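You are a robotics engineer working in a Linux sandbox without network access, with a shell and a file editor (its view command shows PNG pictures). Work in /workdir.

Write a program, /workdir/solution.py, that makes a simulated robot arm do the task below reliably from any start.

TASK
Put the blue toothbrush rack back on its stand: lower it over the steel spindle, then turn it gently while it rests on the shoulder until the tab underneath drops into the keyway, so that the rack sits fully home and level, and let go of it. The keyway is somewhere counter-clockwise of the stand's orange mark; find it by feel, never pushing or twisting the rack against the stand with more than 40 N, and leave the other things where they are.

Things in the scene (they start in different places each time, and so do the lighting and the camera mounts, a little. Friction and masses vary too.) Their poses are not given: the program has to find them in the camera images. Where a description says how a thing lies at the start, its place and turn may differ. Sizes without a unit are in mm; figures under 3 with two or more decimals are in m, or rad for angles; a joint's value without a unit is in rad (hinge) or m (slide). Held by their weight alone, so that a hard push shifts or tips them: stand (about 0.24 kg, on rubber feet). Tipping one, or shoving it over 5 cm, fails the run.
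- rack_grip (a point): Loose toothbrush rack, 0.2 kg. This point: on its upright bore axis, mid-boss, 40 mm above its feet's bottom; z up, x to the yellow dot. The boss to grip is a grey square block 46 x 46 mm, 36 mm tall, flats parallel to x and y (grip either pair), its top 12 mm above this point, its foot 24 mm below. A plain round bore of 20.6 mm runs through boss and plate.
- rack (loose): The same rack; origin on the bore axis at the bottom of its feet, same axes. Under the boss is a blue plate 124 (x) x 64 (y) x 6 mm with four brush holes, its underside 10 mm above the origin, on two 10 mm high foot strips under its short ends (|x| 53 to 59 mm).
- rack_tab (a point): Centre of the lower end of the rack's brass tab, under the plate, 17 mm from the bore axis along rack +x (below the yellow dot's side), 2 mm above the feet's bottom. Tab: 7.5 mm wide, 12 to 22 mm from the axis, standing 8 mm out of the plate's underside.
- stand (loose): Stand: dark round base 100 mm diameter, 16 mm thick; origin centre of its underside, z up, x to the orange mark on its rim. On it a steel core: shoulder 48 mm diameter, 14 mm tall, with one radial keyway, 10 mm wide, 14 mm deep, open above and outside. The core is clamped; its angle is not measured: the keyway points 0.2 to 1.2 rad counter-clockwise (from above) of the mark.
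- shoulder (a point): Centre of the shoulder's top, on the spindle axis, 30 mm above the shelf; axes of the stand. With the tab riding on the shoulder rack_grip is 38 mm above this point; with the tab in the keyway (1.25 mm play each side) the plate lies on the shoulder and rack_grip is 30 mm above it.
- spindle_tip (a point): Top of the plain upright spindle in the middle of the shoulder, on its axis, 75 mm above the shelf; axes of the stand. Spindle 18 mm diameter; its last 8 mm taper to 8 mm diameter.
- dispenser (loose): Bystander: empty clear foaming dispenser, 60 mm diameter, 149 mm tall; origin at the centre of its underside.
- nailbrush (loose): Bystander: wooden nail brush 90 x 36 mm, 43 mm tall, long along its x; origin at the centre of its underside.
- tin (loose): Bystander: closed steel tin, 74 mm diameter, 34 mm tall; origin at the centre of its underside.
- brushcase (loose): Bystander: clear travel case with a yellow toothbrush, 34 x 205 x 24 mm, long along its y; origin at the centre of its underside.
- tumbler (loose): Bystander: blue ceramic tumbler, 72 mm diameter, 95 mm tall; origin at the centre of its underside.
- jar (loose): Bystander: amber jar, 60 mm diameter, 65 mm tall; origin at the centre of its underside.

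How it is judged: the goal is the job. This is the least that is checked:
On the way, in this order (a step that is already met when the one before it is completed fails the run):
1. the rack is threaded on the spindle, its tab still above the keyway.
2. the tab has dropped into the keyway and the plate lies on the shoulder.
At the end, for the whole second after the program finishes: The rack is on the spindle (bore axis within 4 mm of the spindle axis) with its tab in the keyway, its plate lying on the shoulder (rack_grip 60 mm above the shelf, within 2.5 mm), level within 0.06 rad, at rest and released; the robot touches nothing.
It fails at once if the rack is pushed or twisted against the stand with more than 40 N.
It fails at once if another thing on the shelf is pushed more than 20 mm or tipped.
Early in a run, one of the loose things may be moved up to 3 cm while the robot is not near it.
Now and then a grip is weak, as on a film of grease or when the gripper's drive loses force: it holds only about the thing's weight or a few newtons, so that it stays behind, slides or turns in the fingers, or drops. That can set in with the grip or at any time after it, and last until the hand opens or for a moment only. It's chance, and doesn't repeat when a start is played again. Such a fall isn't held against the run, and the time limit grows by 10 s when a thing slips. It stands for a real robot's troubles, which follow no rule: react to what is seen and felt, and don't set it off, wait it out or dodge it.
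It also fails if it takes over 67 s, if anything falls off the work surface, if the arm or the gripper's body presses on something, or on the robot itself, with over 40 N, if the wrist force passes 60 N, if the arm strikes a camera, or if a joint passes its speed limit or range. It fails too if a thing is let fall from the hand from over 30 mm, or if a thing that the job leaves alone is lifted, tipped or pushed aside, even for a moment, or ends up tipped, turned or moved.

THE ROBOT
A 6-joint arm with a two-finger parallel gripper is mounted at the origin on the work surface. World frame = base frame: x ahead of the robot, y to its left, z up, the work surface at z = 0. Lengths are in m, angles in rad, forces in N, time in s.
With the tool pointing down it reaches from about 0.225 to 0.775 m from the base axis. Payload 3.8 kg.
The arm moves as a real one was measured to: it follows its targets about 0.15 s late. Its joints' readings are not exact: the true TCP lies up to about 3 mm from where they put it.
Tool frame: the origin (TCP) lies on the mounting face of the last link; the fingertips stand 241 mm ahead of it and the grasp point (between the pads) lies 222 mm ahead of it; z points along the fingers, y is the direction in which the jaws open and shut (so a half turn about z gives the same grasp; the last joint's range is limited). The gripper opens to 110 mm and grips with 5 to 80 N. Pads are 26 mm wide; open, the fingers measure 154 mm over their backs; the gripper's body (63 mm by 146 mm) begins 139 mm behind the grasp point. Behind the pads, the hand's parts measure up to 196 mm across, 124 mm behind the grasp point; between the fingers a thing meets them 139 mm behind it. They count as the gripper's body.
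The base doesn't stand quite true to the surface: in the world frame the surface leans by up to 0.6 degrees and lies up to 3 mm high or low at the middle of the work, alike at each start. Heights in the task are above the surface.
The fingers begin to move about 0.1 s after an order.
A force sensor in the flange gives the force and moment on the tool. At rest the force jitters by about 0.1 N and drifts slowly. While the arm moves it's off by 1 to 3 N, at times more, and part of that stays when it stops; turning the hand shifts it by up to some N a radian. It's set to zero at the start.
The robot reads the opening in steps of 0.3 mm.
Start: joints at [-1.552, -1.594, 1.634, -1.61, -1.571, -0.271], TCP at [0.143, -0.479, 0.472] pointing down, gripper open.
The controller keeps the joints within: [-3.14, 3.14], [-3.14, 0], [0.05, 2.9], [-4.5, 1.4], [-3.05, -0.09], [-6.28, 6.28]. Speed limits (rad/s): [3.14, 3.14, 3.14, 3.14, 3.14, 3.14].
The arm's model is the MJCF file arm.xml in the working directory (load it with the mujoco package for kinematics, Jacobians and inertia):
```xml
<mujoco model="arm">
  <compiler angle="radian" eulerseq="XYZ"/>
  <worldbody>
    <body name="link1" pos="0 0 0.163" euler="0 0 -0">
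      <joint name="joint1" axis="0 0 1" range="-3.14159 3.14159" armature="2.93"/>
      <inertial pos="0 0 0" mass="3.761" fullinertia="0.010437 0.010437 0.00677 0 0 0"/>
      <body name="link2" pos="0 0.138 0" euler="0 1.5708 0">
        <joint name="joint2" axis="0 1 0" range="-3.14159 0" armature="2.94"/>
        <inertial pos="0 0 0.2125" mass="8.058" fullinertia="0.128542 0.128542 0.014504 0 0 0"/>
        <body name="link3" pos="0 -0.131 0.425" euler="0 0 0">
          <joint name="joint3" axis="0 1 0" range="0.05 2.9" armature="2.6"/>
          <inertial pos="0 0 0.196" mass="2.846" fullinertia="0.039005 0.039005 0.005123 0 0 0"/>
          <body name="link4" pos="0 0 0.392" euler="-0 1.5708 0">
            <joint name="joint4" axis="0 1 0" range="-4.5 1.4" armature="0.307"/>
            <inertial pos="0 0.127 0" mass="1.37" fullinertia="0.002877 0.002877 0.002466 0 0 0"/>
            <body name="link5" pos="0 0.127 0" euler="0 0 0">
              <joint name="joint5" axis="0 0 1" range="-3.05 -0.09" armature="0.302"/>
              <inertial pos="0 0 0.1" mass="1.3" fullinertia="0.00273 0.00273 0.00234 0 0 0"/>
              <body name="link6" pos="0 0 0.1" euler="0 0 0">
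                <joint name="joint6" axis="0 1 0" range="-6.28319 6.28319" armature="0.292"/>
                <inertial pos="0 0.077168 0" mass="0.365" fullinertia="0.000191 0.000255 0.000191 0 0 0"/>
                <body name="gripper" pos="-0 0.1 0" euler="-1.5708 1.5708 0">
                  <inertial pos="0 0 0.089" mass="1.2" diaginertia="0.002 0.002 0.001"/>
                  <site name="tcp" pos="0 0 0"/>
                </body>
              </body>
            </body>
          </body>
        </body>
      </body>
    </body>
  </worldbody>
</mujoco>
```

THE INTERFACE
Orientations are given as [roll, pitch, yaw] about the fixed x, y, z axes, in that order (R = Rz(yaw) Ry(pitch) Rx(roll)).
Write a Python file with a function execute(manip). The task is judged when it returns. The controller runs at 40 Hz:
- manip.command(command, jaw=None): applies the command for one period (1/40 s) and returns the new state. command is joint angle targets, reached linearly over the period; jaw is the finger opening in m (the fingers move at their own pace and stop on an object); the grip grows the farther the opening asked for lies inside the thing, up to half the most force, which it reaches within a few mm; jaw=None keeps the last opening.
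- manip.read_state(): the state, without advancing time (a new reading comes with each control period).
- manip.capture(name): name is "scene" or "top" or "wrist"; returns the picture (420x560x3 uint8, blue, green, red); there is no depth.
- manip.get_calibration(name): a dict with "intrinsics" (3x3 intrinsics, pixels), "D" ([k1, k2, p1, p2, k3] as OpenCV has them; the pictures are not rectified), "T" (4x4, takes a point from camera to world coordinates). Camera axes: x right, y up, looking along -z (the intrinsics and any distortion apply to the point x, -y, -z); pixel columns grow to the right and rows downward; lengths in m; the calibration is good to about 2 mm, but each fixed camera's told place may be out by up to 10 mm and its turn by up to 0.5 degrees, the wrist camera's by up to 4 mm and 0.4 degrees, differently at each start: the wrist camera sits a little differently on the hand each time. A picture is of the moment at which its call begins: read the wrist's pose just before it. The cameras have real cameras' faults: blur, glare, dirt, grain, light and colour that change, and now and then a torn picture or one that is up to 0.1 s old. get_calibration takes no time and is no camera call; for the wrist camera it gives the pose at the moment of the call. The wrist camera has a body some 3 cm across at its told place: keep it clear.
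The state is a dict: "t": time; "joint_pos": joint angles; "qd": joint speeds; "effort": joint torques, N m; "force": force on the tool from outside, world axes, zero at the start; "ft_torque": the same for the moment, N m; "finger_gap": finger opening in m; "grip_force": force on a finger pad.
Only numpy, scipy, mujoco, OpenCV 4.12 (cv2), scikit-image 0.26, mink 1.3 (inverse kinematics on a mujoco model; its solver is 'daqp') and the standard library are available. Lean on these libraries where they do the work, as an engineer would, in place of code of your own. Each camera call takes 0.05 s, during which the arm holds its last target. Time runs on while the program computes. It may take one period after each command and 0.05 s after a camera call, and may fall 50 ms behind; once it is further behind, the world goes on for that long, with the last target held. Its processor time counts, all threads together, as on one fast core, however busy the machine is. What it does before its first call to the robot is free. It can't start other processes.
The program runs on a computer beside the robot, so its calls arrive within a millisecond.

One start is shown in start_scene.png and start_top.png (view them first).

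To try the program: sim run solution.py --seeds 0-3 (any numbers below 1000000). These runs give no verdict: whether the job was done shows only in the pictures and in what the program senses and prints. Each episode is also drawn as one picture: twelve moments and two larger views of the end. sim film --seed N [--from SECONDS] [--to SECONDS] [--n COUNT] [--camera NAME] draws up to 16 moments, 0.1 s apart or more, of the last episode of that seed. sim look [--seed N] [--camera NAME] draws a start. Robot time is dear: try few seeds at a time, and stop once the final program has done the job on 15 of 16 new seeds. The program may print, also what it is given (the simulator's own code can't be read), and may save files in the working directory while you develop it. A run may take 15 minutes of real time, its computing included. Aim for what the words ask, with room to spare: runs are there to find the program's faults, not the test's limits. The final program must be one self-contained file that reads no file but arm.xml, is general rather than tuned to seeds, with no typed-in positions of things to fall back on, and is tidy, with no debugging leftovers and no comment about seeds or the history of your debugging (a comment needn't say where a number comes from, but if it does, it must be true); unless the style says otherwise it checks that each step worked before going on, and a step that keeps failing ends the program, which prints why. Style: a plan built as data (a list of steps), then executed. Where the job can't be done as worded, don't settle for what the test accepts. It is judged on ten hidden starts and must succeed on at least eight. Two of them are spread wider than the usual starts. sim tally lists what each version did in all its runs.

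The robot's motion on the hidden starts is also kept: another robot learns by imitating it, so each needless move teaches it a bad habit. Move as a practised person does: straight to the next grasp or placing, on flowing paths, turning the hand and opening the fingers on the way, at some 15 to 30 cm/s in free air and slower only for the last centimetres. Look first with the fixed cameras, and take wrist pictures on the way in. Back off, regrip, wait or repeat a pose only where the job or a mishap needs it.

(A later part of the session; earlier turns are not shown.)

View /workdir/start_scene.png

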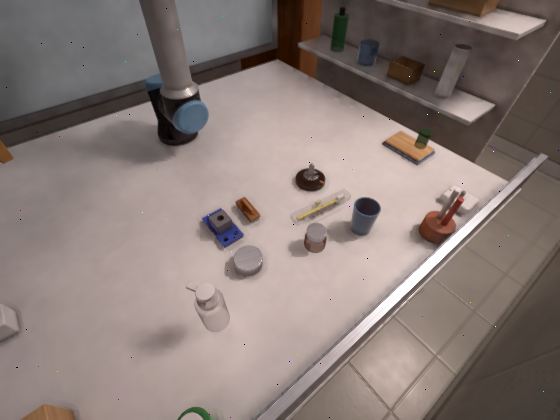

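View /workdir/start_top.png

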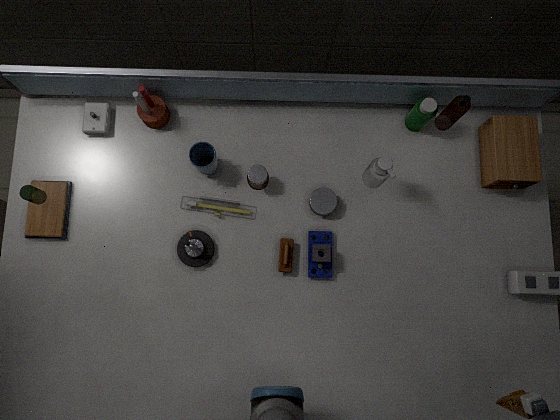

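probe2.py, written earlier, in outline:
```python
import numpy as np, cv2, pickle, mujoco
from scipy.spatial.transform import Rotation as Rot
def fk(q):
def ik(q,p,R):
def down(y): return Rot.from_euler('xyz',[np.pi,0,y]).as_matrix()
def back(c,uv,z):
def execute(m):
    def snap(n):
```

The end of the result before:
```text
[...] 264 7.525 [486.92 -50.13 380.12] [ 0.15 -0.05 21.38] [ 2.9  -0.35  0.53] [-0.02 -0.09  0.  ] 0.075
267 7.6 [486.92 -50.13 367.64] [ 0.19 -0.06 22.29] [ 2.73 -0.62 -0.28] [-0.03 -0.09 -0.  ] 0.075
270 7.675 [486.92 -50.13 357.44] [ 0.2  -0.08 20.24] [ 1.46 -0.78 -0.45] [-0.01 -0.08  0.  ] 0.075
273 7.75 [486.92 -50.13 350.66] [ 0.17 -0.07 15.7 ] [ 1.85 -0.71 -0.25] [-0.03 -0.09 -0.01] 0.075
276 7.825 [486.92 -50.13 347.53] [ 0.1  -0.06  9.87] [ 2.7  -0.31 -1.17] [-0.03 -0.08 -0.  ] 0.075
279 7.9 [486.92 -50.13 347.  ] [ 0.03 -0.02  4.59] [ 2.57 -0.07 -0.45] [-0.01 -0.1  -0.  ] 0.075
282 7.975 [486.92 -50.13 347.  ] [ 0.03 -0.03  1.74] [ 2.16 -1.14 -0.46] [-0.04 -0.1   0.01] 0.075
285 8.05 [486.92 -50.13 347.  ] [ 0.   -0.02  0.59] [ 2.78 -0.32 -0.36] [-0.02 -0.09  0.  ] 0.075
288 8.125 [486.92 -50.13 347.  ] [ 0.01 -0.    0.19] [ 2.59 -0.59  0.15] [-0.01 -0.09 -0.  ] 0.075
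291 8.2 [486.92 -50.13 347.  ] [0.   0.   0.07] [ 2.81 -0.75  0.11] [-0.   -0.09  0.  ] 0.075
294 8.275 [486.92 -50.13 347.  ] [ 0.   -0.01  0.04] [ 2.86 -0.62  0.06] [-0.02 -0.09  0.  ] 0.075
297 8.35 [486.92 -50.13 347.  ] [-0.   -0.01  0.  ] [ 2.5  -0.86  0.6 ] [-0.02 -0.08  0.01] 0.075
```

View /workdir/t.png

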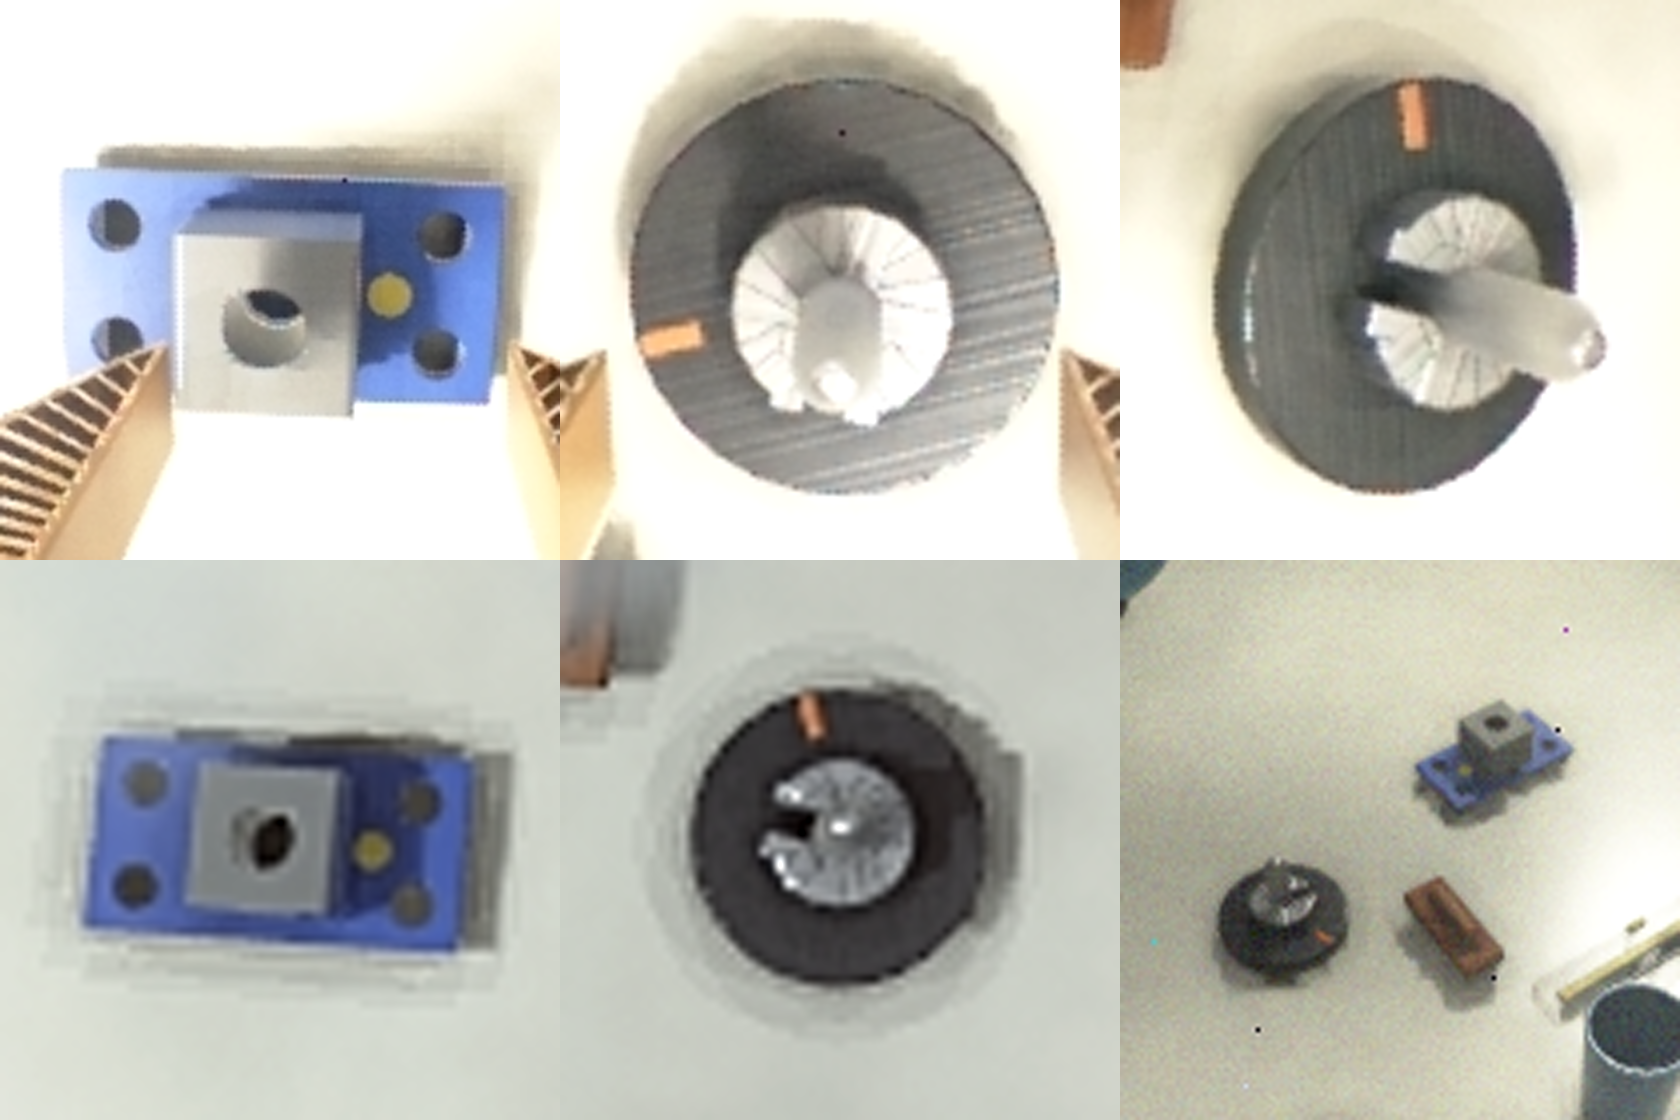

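```bash
cd /workdir; mkdir -p looks; for s in $(seq 10 57); do for c in top scene; do f=$(sim look --seed $s --camera $c | sed 's/picture: //'); mv $f looks/${c}_$s.png; done; done
cat > vision.py <<'E'
import cv2
import mink
import mujoco
import numpy as np
from dataclasses import dataclass
from typing import Callable
from scipy.spatial.transform import Rotation

cv2.setNumThreads(1)

# ---------------------------------------------------------------- geometry (m, rad)

PLATE_HALF, PLATE_Z = (0.062, 0.032), (0.010, 0.016)
BOSS_HALF, BOSS_Z = (0.023, 0.023), (0.016, 0.052)
BORE_RADIUS = 0.0103
HOLE_CENTRE, HOLE_RADIUS = (0.047, 0.017), 0.007
DOT_X = 0.034
BASE_RADIUS, BASE_Z = 0.050, (0.0, 0.016)
MARK_RADII = np.linspace(0.037, 0.047, 5)


def wrap(angle):
    return (angle + np.pi) % (2 * np.pi) - np.pi


def to_matrix(pose):
    """4x4 transform of a pose [x, y, z, roll, pitch, yaw]."""
    matrix = np.eye(4)
    matrix[:3, :3] = Rotation.from_euler("xyz", pose[3:]).as_matrix()
    matrix[:3, 3] = pose[:3]
    return matrix


def to_pose(matrix):
    return np.r_[matrix[:3, 3], Rotation.from_matrix(matrix[:3, :3]).as_euler("xyz")]


def upright(x, y, z, yaw):
    return np.array([x, y, z, 0.0, 0.0, yaw])


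def transform(matrix, points):
    return points @ matrix[:3, :3].T + matrix[:3, 3]


def box_corners(half, heights):
    return np.array([(i * half[0], j * half[1], z) for i in (-1, 1) for j in (-1, 1) for z in heights])


# ---------------------------------------------------------------- edge models
# One row per edge point: x, y, outward normal (2), foot and top of the wall there,
# the picture channel it shows in, and the sign of that channel's step outwards (0: either).

BLUE, LIGHT = 0, 1


def circle_edges(centre, radius, count, *rest, hole=False):
    angles = np.arange(count) * 2 * np.pi / count
    normals = np.c_[np.cos(angles), np.sin(angles)]
    return np.c_[centre + radius * normals, -normals if hole else normals, np.tile(rest, (count, 1))]


def box_edges(half, reach, *rest):
    rows = []
    for side in (-1, 1):
        rows += [(side * half[0], y, side, 0, *rest) for y in np.arange(-reach[1], reach[1] + 1e-6, 0.004)]
        rows += [(x, side * half[1], 0, side, *rest) for x in np.arange(-reach[0], reach[0] + 1e-6, 0.004)]
    return np.array(rows)


RACK_EDGES = np.vstack(
    [box_edges(PLATE_HALF, (0.050, 0.028), *PLATE_Z, BLUE, -1),
     box_edges(BOSS_HALF, (0.018, 0.018), BOSS_Z[1], BOSS_Z[1], LIGHT, 0),
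     circle_edges((0, 0), BORE_RADIUS, 20, BOSS_Z[1], BOSS_Z[1], LIGHT, 0)]
    + [circle_edges(np.multiply(HOLE_CENTRE, (i, j)), HOLE_RADIUS, 12, *PLATE_Z, BLUE, -1, hole=True)
       for i in (-1, 1) for j in (-1, 1)])
STAND_EDGES = circle_edges((0, 0), BASE_RADIUS, 120, *BASE_Z, LIGHT, 1)


# ---------------------------------------------------------------- vision

PLAN_PIXEL = 0.004


@dataclass
class Sighting:
    pose: np.ndarray
    support: float      # share of the edge points in view that lie on an edge in the picture
    points: int         # how many do


class Picture:
    """A camera picture with its calibration and a mask of what is not hidden."""

    def __init__(self, image, calibration):
        self.image = image
        self.K, self.D = calibration["intrinsics"], calibration["D"]
        self.eye = calibration["T"][:3, 3]
        self.to_camera = np.diag([1.0, -1.0, -1.0, 1.0]) @ np.linalg.inv(calibration["T"])
        self.colour = cv2.GaussianBlur(image.astype(np.float32), (0, 0), 0.8)
        self.channels = cv2.transform(self.colour, np.array([[1, -0.5, -0.5], [0.25, 0.5, 0.25]]))
        self.clear = np.zeros(image.shape[:2], np.uint8)
        self.clear[3:-3, 3:-3] = 1

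    def project(self, points):
        local = transform(self.to_camera, points.reshape(-1, 3))
        local[:, 2] = np.maximum(local[:, 2], 0.02)
        pixels = cv2.projectPoints(local, np.zeros(3), np.zeros(3), self.K, self.D)[0]
        return np.clip(pixels, -2000, 2000).reshape(points.shape[:-1] + (2,))

    def hide(self, corners, margin, mask=None):
        """Blank out the convex body with these corners, and `margin` pixels around it."""
        mask = self.clear if mask is None else mask
        hull = cv2.convexHull(np.rint(self.project(corners)).astype(np.int32))
        cv2.fillConvexPoly(mask, hull, 0)
        cv2.polylines(mask, [hull], True, 0, 2 * margin)
        return mask

    @staticmethod
    def sample(image, pixels, method=cv2.INTER_LINEAR):
        return cv2.remap(image, pixels.astype(np.float32), None, method)

    def plan_view(self, corner, size, z):
        """Blueness, darkness and visibility over a level rectangle; rows run along y, columns along x."""
        grid = np.array([[PLAN_PIXEL, 0, corner[0]], [0, PLAN_PIXEL, corner[1]], [0, 0, z], [0, 0, 1]])
        shape = tuple(int(s / PLAN_PIXEL) for s in size)
        pixels = cv2.initUndistortRectifyMap(self.K, self.D, np.linalg.inv(self.to_camera[:3] @ grid),
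                                             np.eye(3), shape, cv2.CV_32FC2)[0]
        colour = self.sample(self.colour, pixels)
        seen = self.sample(self.clear, pixels, cv2.INTER_NEAREST) > 0
        if seen.any():
            colour[~seen] = np.median(colour[seen], axis=0)
        surface = cv2.medianBlur(colour.astype(np.uint8), 61)
        ratio = np.log((colour + 6) / (surface + 6.0)).astype(np.float32)
        blueness = np.clip((ratio[..., 0] - ratio[..., 1:].mean(axis=2)) / 0.5, 0, 1)
        darkness = np.clip(-ratio.max(axis=2), 0, 1) * (1 - 0.7 * blueness)
        return blueness, darkness, seen.astype(np.float32)

    def fit_edges(self, edges, pose, spread, reaches, blocker=None):
        """Refine a pose so that the model's edges fall on the picture's.

        `spread` is how far the start may be out along and about the thing's own axes,
        `reaches` how many pixels each round looks to either side of an edge, and
        `blocker` a part of the thing that hides lower edges behind it.
        """
        matrix = to_matrix(pose)
        channel, sign = edges[:, 6].astype(int), edges[:, 7]
        rows = np.arange(len(edges))
        stiffness = 1 / np.r_[spread, 1.0 if blocker is not None else 1e-3] ** 2
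        moved = np.zeros(7)
        for reach in reaches:
            eye = transform(np.linalg.inv(matrix), self.eye)
            wall_seen = np.sum((eye[:2] - edges[:, :2]) * edges[:, 2:4], axis=1) > 0
            points = np.c_[edges[:, :2], np.where(wall_seen, edges[:, 4], edges[:, 5])]
            nudged = self.project(transform(matrix, points + 1e-4 * np.eye(4, 3, -1)[:, None]))
            pixels, slope = nudged[0], (nudged[1:] - nudged[0]) / 1e-4
            along = slope[1] * edges[:, 2:3] - slope[0] * edges[:, 3:4]
            normal = np.c_[-along[:, 1], along[:, 0]] / (np.linalg.norm(along, axis=1, keepdims=True) + 1e-9)

            visible = self.sample(self.clear, pixels[None], cv2.INTER_NEAREST)[0] > 0
            if blocker is not None:
                free = self.hide(transform(matrix, blocker), 2, np.ones_like(self.clear))
                visible &= (self.sample(free, pixels[None], cv2.INTER_NEAREST)[0] > 0) | (channel == LIGHT)

            offsets = np.arange(-reach - 1, reach + 1.1, 0.5)
            probes = pixels[:, None] + offsets[None, :, None] * normal[:, None]
            profile = self.sample(self.channels, probes)[rows, :, channel]
            step = profile[:, 2:] - profile[:, :-2]
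            step = np.where(sign[:, None] == 0, np.abs(step), step * sign[:, None])
            open_probe = self.sample(self.clear, probes[:, 1:-1], cv2.INTER_NEAREST)
            peak = 1 + np.argmax((step * open_probe * (1 - 0.4 * np.abs(offsets[1:-1]) / reach))[:, 1:-1], axis=1)
            before, top, after = (step[rows, peak + k] for k in (-1, 0, 1))
            bend = np.minimum(before - 2 * top + after, -1e-6)
            error = offsets[1:-1][peak] + np.clip(0.25 * (before - after) / bend, -0.5, 0.5)
            found = visible & (top > 2.0) & (top >= np.maximum(before, after))
            if found.sum() < 15:
                return Sighting(pose, 0.0, 0)

            # The seventh unknown is how far blur and glare widen the coloured part.
            shift = np.einsum("knc,nc->nk", slope, normal)
            jacobian = np.c_[shift, np.cross(points, shift), np.abs(sign)]
            error -= moved[6] * np.abs(sign)
            update = np.zeros(7)
            for scale in np.geomspace(reach, max(0.5, reach / 6), 5):
                weighted = jacobian.T * found / (1 + ((error - jacobian @ update) / scale) ** 2) ** 2
                update = np.linalg.solve(weighted @ jacobian + np.diag(stiffness),
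                                         weighted @ error - stiffness * moved)
            moved += update
            matrix = matrix @ to_matrix(update[:6])
        good = int(np.sum(found & (np.abs(error - jacobian @ update) < 0.8)))
        return Sighting(to_pose(matrix), good / visible.sum(), good)

    def fit_rack(self, pose, spread, reaches=(7, 4, 2, 2)):
        return self.fit_edges(RACK_EDGES, pose, spread, reaches, box_corners(BOSS_HALF, BOSS_Z))

    def find_rack(self, corner, size, z, z_spread):
        """The upright rack within a rectangle; its yaw is good to a half turn."""
        blueness, _, seen = self.plan_view(corner, size, z + PLATE_Z[1])
        yaws = np.arange(12) * np.pi / 12
        scores = []
        for yaw in yaws:
            x = np.abs(KERNEL_X * np.cos(yaw) + KERNEL_Y * np.sin(yaw)) - PLATE_HALF[0]
            y = np.abs(KERNEL_Y * np.cos(yaw) - KERNEL_X * np.sin(yaw)) - PLATE_HALF[1]
            outside = np.maximum(x, y)
            scores.append(contrast(blueness, seen, (outside < 0) & (x > -0.036), (outside > 0.002) & (outside < 0.016)))
        scores = np.array(scores)
        return best([self.fit_rack(upright(*(corner + PLAN_PIXEL * np.array([col, row])), z,
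                                           yaws[scores[:, row, col].argmax()]),
                                   (0.02, 0.02, z_spread, 1e-5, 1e-5, 0.3))
                     for row, col in peaks(scores.max(axis=0))])

    def find_stand(self, corner, size, z):
        """The stand within a rectangle, without its yaw."""
        _, darkness, seen = self.plan_view(corner, size, z + BASE_Z[1])
        radius = np.hypot(KERNEL_X, KERNEL_Y) - BASE_RADIUS
        scores = contrast(darkness, seen, (radius > -0.018) & (radius < 0), (radius > 0.003) & (radius < 0.016))
        return best([self.fit_edges(STAND_EDGES, upright(*(corner + PLAN_PIXEL * np.array([col, row])), z, 0),
                                    (0.02, 0.02, 1e-5, 1e-5, 1e-5, 1e-5), (6, 3, 2))
                     for row, col in peaks(scores)])

    def dot_vote(self, pose):
        """Positive if the yellow dot is on the +x side of this rack pose, negative if opposite, 0 if hidden."""
        spots = np.array([[(side * DOT_X + dx, dy, PLATE_Z[1]) for dx in (0, 0.002) for dy in (-0.002, 0.002)]
                          for side in (1, -1)])
        matrix = to_matrix(pose)
        pixels = self.project(transform(matrix, spots))
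        free = self.hide(transform(matrix, box_corners(BOSS_HALF, BOSS_Z)), 1, self.clear.copy())
        seen = self.sample(free, pixels, cv2.INTER_NEAREST).all(axis=1)
        colour = np.log(self.sample(self.colour, pixels).mean(axis=1) + 6)
        yellowness = np.clip(colour[:, 1:].mean(axis=1) - colour[:, 0] + 0.15, -0.4, 0.4) * seen
        return yellowness[0] - yellowness[1]

    def find_mark(self, pose):
        """Direction of the stand's orange mark and how well it stands out (0 if it does not)."""
        angles = np.arange(180) * np.pi / 90
        spokes = MARK_RADII[None, :, None] * np.c_[np.cos(angles), np.sin(angles), 0 * angles][:, None]
        pixels = self.project(pose[:3] + (0, 0, BASE_Z[1]) + spokes)
        seen = self.sample(self.clear, pixels, cv2.INTER_NEAREST).all(axis=1)
        colour = self.sample(self.colour, pixels)
        orange = np.sort(colour[..., 2] - colour[..., 0], axis=1)[:, :4].mean(axis=1)
        ridge = orange - np.maximum(np.roll(orange, 6), np.roll(orange, -6))
        ridge *= seen & np.roll(seen, 6) & np.roll(seen, -6)
        peak = ridge.argmax()
        near = np.abs(wrap(angles - angles[peak])) < 0.15
        weights = np.maximum(ridge[near] - 0.4 * ridge[peak], 0) + 1e-9
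        direction = np.angle(np.sum(weights * np.exp(1j * angles[near])))
        return direction, ridge[peak] / (np.max(ridge[~near]) + 3)


KERNEL_X, KERNEL_Y = np.meshgrid(*[np.arange(-21, 22) * PLAN_PIXEL] * 2)


def contrast(feature, seen, inner, outer):
    """At every place, the feature's mean over the inner shape less that over the outer one."""
    def mean(shape, default):
        kernel = shape.astype(np.float32) / shape.sum()
        total, share = (cv2.filter2D(a, -1, kernel, borderType=cv2.BORDER_CONSTANT) for a in (feature * seen, seen))
        return (total + 0.1 * default) / (share + 0.1)
    return mean(inner, 0.0) - mean(outer, 0.3)


def peaks(scores, count=3):
    """The best few local maxima that come near the highest one."""
    tops = np.argwhere((scores == cv2.dilate(scores, np.ones((9, 9)))) & (scores > max(0.1, 0.7 * scores.max())))
    return sorted(tops, key=lambda at: -scores[tuple(at)])[:count]


def best(sightings):
    return max(sightings, key=lambda s: s.support * s.points, default=Sighting(np.zeros(6), 0.0, 0))
E
cat > t_fixed.py <<'E'
import pickle,glob,time,sys
from vision import *
np.set_printoptions(precision=3,suppress=True,linewidth=200)
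d=pickle.load(open(glob.glob('probe_*.pkl')[0],'rb'))
tiles=[]
for s in range(10,58):
  out=f'{s} '
  for c in ('top','scene'):
    t=time.process_time()
    P=Picture(cv2.imread(f'looks/{c}_{s}.png'),d[c][1])
    r=P.find_rack(np.array([.2,-.5]),(.6,1.),0,1e-5); st=P.find_stand(np.array([.2,-.5]),(.6,1.),0)
    m=P.find_mark(st.pose); v=P.dot_vote(r.pose)
    out+=f'| {r.pose[[0,1,5]]} {r.support:.2f} v{v:+.2f} {st.pose[:2]} {st.support:.2f} m{m[0]:+.2f} {m[1]:4.1f} {time.process_time()-t:.2f}'
    if c=='top':
      for o in (r,st):
        u,w=P.project(o.pose[None,:3])[0]; tiles.append(cv2.resize(cv2.getRectSubPix(P.image,(64,64),(float(u),float(w))),(128,128)))
  print(out)
cv2.imwrite('t.png',np.vstack([np.hstack(tiles[i:i+12]) for i in range(0,96,12)]))
E
python t_fixed.py
```

View /workdir/t.png

```text
10 | [0.482 0.044 2.277] 0.53 v-0.80 [ 0.479 -0.267] 0.71 m+0.40 13.6 0.28| [ 0.708 -0.271  2.645] 0.11 v-0.09 [ 0.429 -0.234] 0.46 m+0.33  8.3 0.22
11 | [0.463 0.273 0.767] 0.38 v+0.28 [ 0.441 -0.274] 0.58 m-0.37 12.5 0.24| [0.396 0.279 0.822] 0.55 v+0.59 [ 0.412 -0.29 ] 0.77 m-0.31  5.9 0.23
12 | [ 0.539 -0.226  0.955] 0.67 v+0.34 [0.486 0.27 ] 0.80 m-0.40 12.9 0.25| [ 0.507 -0.243  0.94 ] 0.60 v+0.35 [0.467 0.253] 0.54 m-0.41  7.9 0.25
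13 | [ 0.454 -0.095  2.802] 0.67 v-0.80 [0.437 0.259] 0.64 m-0.44  4.8 0.23| [ 0.433 -0.109  2.825] 0.46 v-0.40 [0.411 0.267] 0.65 m-0.47  7.5 0.24
14 | [ 0.408 -0.295  2.307] 0.71 v+0.35 [0.54  0.111] 0.82 m+0.22  8.2 0.23| [ 0.417 -0.294  2.33 ] 0.65 v+0.40 [0.544 0.117] 0.86 m+0.20  4.4 0.24
15 | [0.46  0.332 0.117] 0.66 v-0.75 [ 0.52 -0.29] 0.60 m-0.13 12.0 0.25| [0.483 0.308 0.145] 0.67 v-0.40 [ 0.541 -0.324] 0.72 m-0.12 11.1 0.23
16 | [ 0.352 -0.223  0.506] 0.46 v+0.35 [0.517 0.059] 0.78 m+0.25  9.5 0.22| [ 0.384 -0.259  0.623] 0.63 v+0.40 [0.52  0.042] 0.84 m+0.38  5.3 0.21
17 | [0.483 0.184 0.191] 0.58 v+0.67 [ 0.507 -0.213] 0.53 m+0.10 15.0 0.22| [0.464 0.187 0.244] 0.55 v+0.34 [ 0.513 -0.232] 0.62 m+0.14 15.4 0.24
18 | [ 0.432 -0.266  1.691] 0.64 v-0.40 [0.532 0.28 ] 0.68 m+0.11 13.7 0.22| [ 0.407 -0.261  1.638] 0.52 v-0.70 [0.539 0.279] 0.47 m+0.03  3.5 0.23
19 | [ 0.472 -0.158  2.779] 0.57 v+0.35 [0.468 0.171] 0.59 m+0.02  8.8 0.22| [ 0.474 -0.187  2.753] 0.57 v+0.40 [0.479 0.143] 0.45 m-0.01  8.0 0.21
20 | [ 0.406 -0.176  0.779] 0.32 v-0.40 [0.448 0.231] 0.54 m+0.45 12.8 0.22| [ 0.407 -0.247  0.871] 0.53 v-0.40 [0.413 0.18 ] 0.83 m+0.58  2.9 0.23
21 | [ 0.636  0.277 -0.071] 0.70 v+0.80 [ 0.49  -0.041] 0.56 m-0.40 11.9 0.21| [ 0.579  0.249 -0.014] 0.52 v+0.23 [ 0.451 -0.089] 0.80 m-0.36  5.8 0.22
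22 | [ 0.552 -0.022  1.218] 0.58 v+0.60 [0.535 0.26 ] 0.76 m+0.36 16.2 0.22| [ 0.503 -0.027  1.214] 0.66 v+0.54 [0.488 0.258] 0.69 m+0.33  4.3 0.21
23 | [0.406 0.312 2.698] 0.73 v-0.52 [ 0.57  -0.121] 0.58 m-0.29  6.6 0.23| [0.413 0.293 2.739] 0.53 v-0.19 [ 0.575 -0.127] 0.55 m-0.26 10.2 0.24
24 | [ 0.417 -0.112  0.123] 0.47 v+0.80 [0.396 0.285] 0.67 m-0.39  9.9 0.22| [ 0.391 -0.135  0.1  ] 0.66 v+0.32 [0.375 0.281] 0.71 m-0.42  7.1 0.25
25 | [0.49  0.096 2.049] 0.54 v+0.70 [ 0.421 -0.322] 0.58 m+0.30  6.8 0.23| [0.476 0.112 1.952] 0.63 v+0.40 [ 0.364 -0.313] 0.68 m+0.21  6.7 0.26
26 | [0.431 0.051 0.512] 0.68 v-0.75 [ 0.582 -0.26 ] 0.79 m-0.35 10.7 0.23| [0.439 0.059 0.474] 0.64 v-0.40 [ 0.579 -0.262] 0.54 m-0.33  6.2 0.24
27 | [ 0.517 -0.138  1.75 ] 0.62 v-0.40 [0.594 0.239] 0.51 m-0.31  9.7 0.23| [ 0.501 -0.126  1.706] 0.73 v-0.40 [0.594 0.253] 0.61 m-0.36  8.8 0.24
28 | [0.419 0.359 0.561] 0.47 v+0.40 [ 0.46  -0.296] 0.55 m+0.44  8.7 0.22| [0.419 0.383 0.523] 0.61 v+0.20 [ 0.45  -0.305] 0.56 m+0.44 17.0 0.24
29 | [0.464 0.127 2.348] 0.50 v+0.80 [ 0.535 -0.273] 0.75 m-0.09 13.7 0.24| [0.486 0.108 2.318] 0.53 v+0.31 [ 0.546 -0.283] 0.49 m-0.11 11.0 0.23
30 | [0.499 0.211 2.075] 0.62 v-0.80 [ 0.44  -0.065] 0.62 m-0.38 12.8 0.25| [0.5   0.224 2.045] 0.68 v+0.00 [ 0.431 -0.049] 0.62 m-0.41  9.6 0.23
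31 | [ 0.385 -0.293  2.396] 0.58 v-0.40 [0.41  0.252] 0.70 m-0.43  4.7 0.23| [ 0.424 -0.302  2.484] 0.65 v-0.39 [0.399 0.249] 0.68 m-0.33  6.0 0.27
32 | [ 0.558 -0.072  0.686] 0.59 v-0.80 [0.56  0.132] 0.52 m+0.19  5.2 0.22| [ 0.559 -0.07   0.694] 0.62 v-0.40 [0.562 0.126] 0.40 m+0.26  5.1 0.24
33 | [ 0.553 -0.173  0.986] 0.50 v-0.80 [0.615 0.208] 0.65 m+0.04 14.1 0.22| [ 0.529 -0.174  1.018] 0.61 v-0.37 [0.577 0.212] 0.54 m+0.07  7.3 0.22
34 | [0.417 0.269 1.166] 0.44 v-0.40 [ 0.529 -0.211] 0.53 m+0.22 13.2 0.23| [0.377 0.278 1.301] 0.54 v-0.27 [ 0.568 -0.2  ] 0.66 m+0.36  5.2 0.23
35 | [ 0.53  -0.359  1.281] 0.57 v+0.33 [0.472 0.093] 0.81 m+0.44  6.7 0.23| [ 0.531 -0.374  1.272] 0.57 v+0.32 [0.473 0.075] 0.61 m+0.45  3.0 0.26
36 | [0.562 0.216 0.945] 0.59 v-0.40 [ 0.487 -0.127] 0.77 m+0.35 13.4 0.23| [0.581 0.167 0.943] 0.65 v-0.37 [ 0.505 -0.176] 0.54 m+0.36 15.7 0.22
37 | [ 0.543 -0.278  0.493] 0.50 v-0.80 [0.46  0.294] 0.62 m-0.38  4.3 0.25| [ 0.523 -0.298  0.43 ] 0.74 v-0.40 [0.485 0.266] 0.52 m-0.43  4.4 0.23
38 | [0.487 0.143 0.146] 0.60 v+0.73 [ 0.606 -0.312] 0.50 m-0.03  6.6 0.22| [0.499 0.142 0.173] 0.68 v+0.27 [ 0.628 -0.327] 0.60 m-0.01 10.7 0.25
39 | [ 0.792 -0.233  0.88 ] 0.10 v+0.24 [0.531 0.306] 0.72 m-0.28 13.3 0.24| [ 0.515 -0.169  0.371] 0.66 v-0.40 [0.484 0.309] 0.51 m-0.20  4.7 0.22
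40 | [ 0.509 -0.232  1.324] 0.65 v-0.40 [0.466 0.169] 0.62 m-0.13 15.1 0.22| [ 0.5   -0.214  1.263] 0.65 v-0.77 [0.487 0.184] 0.61 m-0.17  4.2 0.23
41 | [0.458 0.325 2.334] 0.59 v+0.71 [ 0.608 -0.196] 0.56 m+0.13  5.8 0.22| [0.425 0.357 2.336] 0.38 v+0.00 [ 0.593 -0.213] 0.50 m+0.10  4.1 0.24
42 | [0.518 0.304 2.332] 0.53 v+0.80 [ 0.425 -0.05 ] 0.54 m+0.27  9.6 0.22| [0.524 0.287 2.345] 0.47 v+0.40 [ 0.43  -0.081] 0.61 m+0.30  9.7 0.23
43 | [0.521 0.039 0.524] 0.64 v+0.77 [ 0.579 -0.29 ] 0.80 m-0.23 13.6 0.24| [0.493 0.043 0.532] 0.48 v+0.26 [ 0.563 -0.29 ] 0.62 m-0.23  5.1 0.21
44 | [0.551 0.118 2.357] 0.51 v+0.78 [ 0.554 -0.237] 0.82 m-0.16 12.0 0.22| [0.544 0.118 2.29 ] 0.60 v-0.09 [ 0.527 -0.232] 0.68 m-0.20  7.8 0.23
45 | [0.588 0.231 0.418] 0.65 v+0.40 [ 0.393 -0.187] 0.74 m+0.10  9.7 0.25| [0.569 0.212 0.385] 0.62 v+0.25 [ 0.366 -0.204] 0.68 m+0.09  2.0 0.23
46 | [0.436 0.14  1.049] 0.65 v-0.80 [ 0.508 -0.137] 0.59 m+0.30  5.4 0.24| [0.438 0.109 1.077] 0.69 v-0.74 [ 0.518 -0.17 ] 0.66 m+0.33  6.1 0.24
47 | [0.609 0.124 0.046] 0.56 v+0.08 [ 0.463 -0.342] 0.79 m+0.38  6.1 0.21| [0.641 0.085 0.054] 0.64 v+0.28 [ 0.491 -0.382] 0.47 m+0.37 10.9 0.22
48 | [0.51  0.149 0.9  ] 0.68 v-0.40 [ 0.462 -0.272] 0.78 m+0.01 17.5 0.22| [0.507 0.176 0.858] 0.70 v-0.61 [ 0.439 -0.245] 0.72 m-0.04  5.5 0.22
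49 | [0.584 0.127 0.336] 0.61 v+0.40 [ 0.506 -0.185] 0.65 m+0.53 13.3 0.24| [0.584 0.156 0.272] 0.44 v+0.38 [ 0.485 -0.161] 0.66 m+0.46  6.7 0.22
50 | [0.597 0.104 0.52 ] 0.60 v+0.40 [ 0.568 -0.235] 0.53 m+0.03  6.7 0.23| [0.564 0.113 0.575] 0.67 v+0.34 [ 0.557 -0.232] 0.53 m+0.06  6.6 0.24
51 | [ 0.576 -0.142  1.82 ] 0.45 v-0.40 [0.647 0.164] 0.82 m+0.29 12.5 0.22| [ 0.549 -0.15   1.809] 0.57 v-0.26 [0.629 0.155] 0.72 m+0.27  3.6 0.22
52 | [ 0.58  -0.139  2.227] 0.72 v-0.40 [0.514 0.183] 0.71 m-0.51 12.4 0.22| [ 0.601 -0.162  2.282] 0.60 v-0.40 [0.513 0.161] 0.60 m-0.46  6.0 0.23
53 | [ 0.445 -0.278  0.88 ] 0.75 v-0.07 [0.538 0.237] 0.70 m+0.19  6.5 0.22| [ 0.454 -0.281  0.933] 0.65 v-0.40 [0.527 0.24 ] 0.61 m+0.22  5.8 0.23
54 | [ 0.405 -0.181  1.795] 0.56 v+0.35 [0.444 0.119] 0.77 m-0.34 18.0 0.22| [ 0.384 -0.149  1.767] 0.51 v+0.22 [0.431 0.16 ] 0.46 m-0.36  5.6 0.22
55 | [ 0.541 -0.243  2.608] 0.53 v-0.40 [0.64 0.33] 0.62 m+0.45 11.1 0.24| [ 0.562 -0.273  2.65 ] 0.60 v-0.40 [0.629 0.314] 0.67 m+0.52  4.0 0.26
56 | [0.444 0.178 0.458] 0.51 v+0.64 [ 0.501 -0.222] 0.59 m-0.12 17.5 0.22| [0.468 0.157 0.448] 0.46 v+0.02 [ 0.509 -0.233] 0.47 m-0.12  5.1 0.24
57 | [0.413 0.248 0.053] 0.63 v-0.80 [ 0.505 -0.329] 0.76 m+0.22  8.5 0.27| [0.738 0.039 2.454] 0.15 v-0.02 [ 0.504 -0.347] 0.62 m+0.25 12.1 0.30
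```

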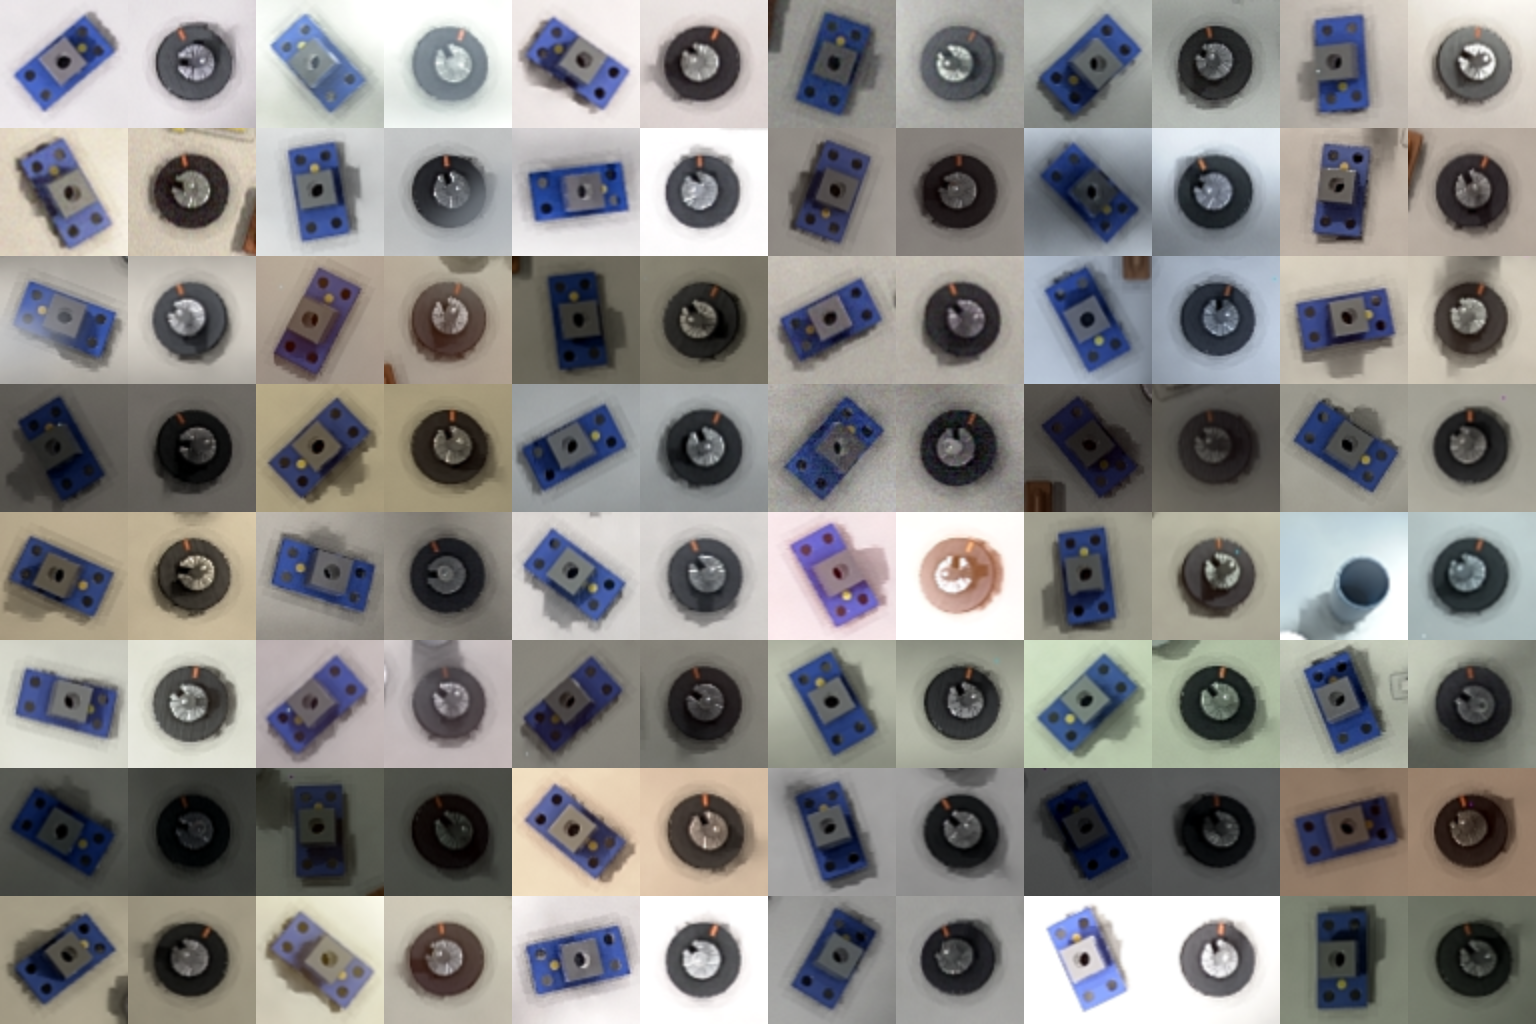

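```bash
cd /workdir; cat > t_w.py <<'E'
import pickle,time
from vision import *
from probe2 import fk
np.set_printoptions(precision=4,suppress=True,linewidth=200)
pics,log=pickle.load(open('p2.pkl','rb'))
def fingers(P,s):
    p,R=fk(s['joint_pos']); T=np.eye(4);T[:3,:3]=R;T[:3,3]=p; g=s['finger_gap']/2
    for side in (-1,1):
        pts=np.array([(x*w,side*(g+y),z) for x in(-1,1) for z,w,t in ((.241,.010,.002),(.19,.013,.016),(.14,.015,.034),(.10,.02,.05)) for y in (0,t)])
        P.hide(transform(T,pts),4)
    P.clear[350:]=0
tiles=[]
for i,(n,im,c,s) in enumerate(pics):
    t=time.process_time()
    P=Picture(im,c)
    if n=='wrist': fingers(P,s)
    t1=time.process_time()
    r=P.find_rack(np.array([.457,.186])-.13,(.26,.26),0,.02 if n=='wrist' else 1e-5)
    t2=time.process_time()
    st=P.find_stand(np.array([.487,-.05])-.12,(.24,.24),0)
    t3=time.process_time()
    print(i,n,r.pose[[0,1,2,5]],'%.2f'%r.support,r.points,'%.2f'%P.dot_vote(r.pose),st.pose[:2],'%.2f'%st.support,st.points,np.array(P.find_mark(st.pose)),np.diff([t,t1,t2,t3]))
    if i==8:
        g=np.stack(np.meshgrid(np.arange(-70,70,.125),np.arange(-40,40,.125),[16]),-1)[:,:,0]/1e3
        a=P.sample(im,P.project(transform(to_matrix(r.pose),g)),cv2.INTER_CUBIC)
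        for e in RACK_EDGES:
            if e[6]==0: cv2.circle(a,(int((e[0]*1e3+70)*8),int((e[1]*1e3+40)*8)),2,(0,0,255),-1)
        cv2.circle(a,((70+34)*8,320),3,(0,0,255),-1);cv2.circle(a,((70-34)*8,320),3,(0,0,255),-1)
        b=im.copy(); b[P.clear==0]//=2
        cv2.imwrite('t.png',np.vstack([a,cv2.resize(b,None,fx=2,fy=2)]))
E
python t_w.py
```

View /workdir/t.png

View /workdir/looks/top_39.png

```text
0 top [ 0.4585  0.1917 -0.      1.5096] 0.61 114 -0.40 [ 0.4895 -0.0488] 0.75 90 [ 0.2312 11.3043] [0.0083 0.0624 0.0138]
1 scene [0.4467 0.1969 0.     1.5153] 0.72 108 -0.34 [ 0.4797 -0.0468] 0.62 75 [0.2558 4.6489] [0.0123 0.0684 0.0113]
2 wrist [0. 0. 0. 0.] 0.00 0 0.00 [0. 0.] 0.00 0 [ 0. -0.] [0.0072 0.0515 0.0056]
3 wrist [ 0.4517  0.1926 -0.0036  1.5316] 0.54 94 -0.65 [ 0.4897 -0.0452] 0.33 39 [0.2216 4.7835] [0.0048 0.0545 0.0119]
4 wrist [ 0.4515  0.1926 -0.0042  1.532 ] 0.50 88 -0.65 [ 0.4895 -0.0444] 0.28 34 [0.212  7.7931] [0.0038 0.0589 0.0141]
5 wrist [ 0.4611  0.2054 -0.003   1.5307] 0.50 88 -0.59 [ 0.4897 -0.0462] 0.27 32 [0.2579 8.5145] [0.007  0.0545 0.0125]
6 wrist [ 0.4612  0.205  -0.003   1.5323] 0.47 81 -0.55 [ 0.4892 -0.0475] 0.28 34 [ 0.269  13.3393] [0.0055 0.0604 0.0115]
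7 wrist [ 0.4614  0.2047 -0.0021  1.5352] 0.49 77 -0.52 [ 0.4894 -0.0479] 0.28 33 [ 0.2626 11.2519] [0.007  0.0701 0.011 ]
8 wrist [ 0.4617  0.2046 -0.0014  1.5298] 0.48 75 -0.52 [ 0.4896 -0.0478] 0.33 39 [ 0.2602 11.7874] [0.0052 0.0579 0.0121]
9 top [0.447  0.2229 0.     0.8336] 0.12 22 -0.17 [ 0.4897 -0.0487] 0.75 90 [ 0.2301 10.0649] [0.0042 0.0728 0.0112]
10 scene [0.4566 0.2101 0.     1.5104] 0.67 102 -0.25 [ 0.4796 -0.0466] 0.72 86 [0.2209 1.976 ] [0.0033 0.063  0.0127]
11 wrist [ 0.4612  0.2048 -0.0025  1.5329] 0.45 71 -0.50 [ 0.4891 -0.0481] 0.32 38 [ 0.2654 16.4124] [0.0047 0.0577 0.0109]
12 wrist [ 0.4605  0.2061 -0.0048  1.5206] 0.37 53 -0.40 [ 0.4898 -0.0448] 0.32 38 [0.188  6.3916] [0.0037 0.061  0.0111]
13 wrist [ 0.4661  0.2019 -0.0035  1.4638] 0.37 30 -0.40 [ 0.4787 -0.0574] 0.27 32 [ 0.1582 16.4174] [0.0039 0.055  0.0136]
14 wrist [0.487  0.208  0.     1.0472] 0.00 0 0.12 [ 0.487  -0.0465] 0.42 51 [ 0.2572 21.1323] [0.0068 0.0714 0.0134]
15 wrist [0.467  0.2    0.     1.5708] 0.00 0 -0.07 [ 0.4874 -0.0505] 0.66 79 [ 0.229  19.7959] [0.0042 0.0695 0.0142]
16 wrist [0.463  0.2    0.     1.5708] 0.00 0 0.15 [ 0.4879 -0.045 ] 0.45 54 [ 0.2691 11.4232] [0.007  0.0788 0.0156]
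17 wrist [ 0.4302  0.1769  0.0017 -0.0024] 0.42 24 0.24 [ 0.488  -0.0449] 0.43 52 [ 0.2683 14.6028] [0.0063 0.0836 0.0152]
18 wrist [0. 0. 0. 0.] 0.00 0 0.00 [ 0.4872 -0.0452] 0.44 50 [ 0.2675 18.4413] [0.0075 0.0615 0.0135]
```

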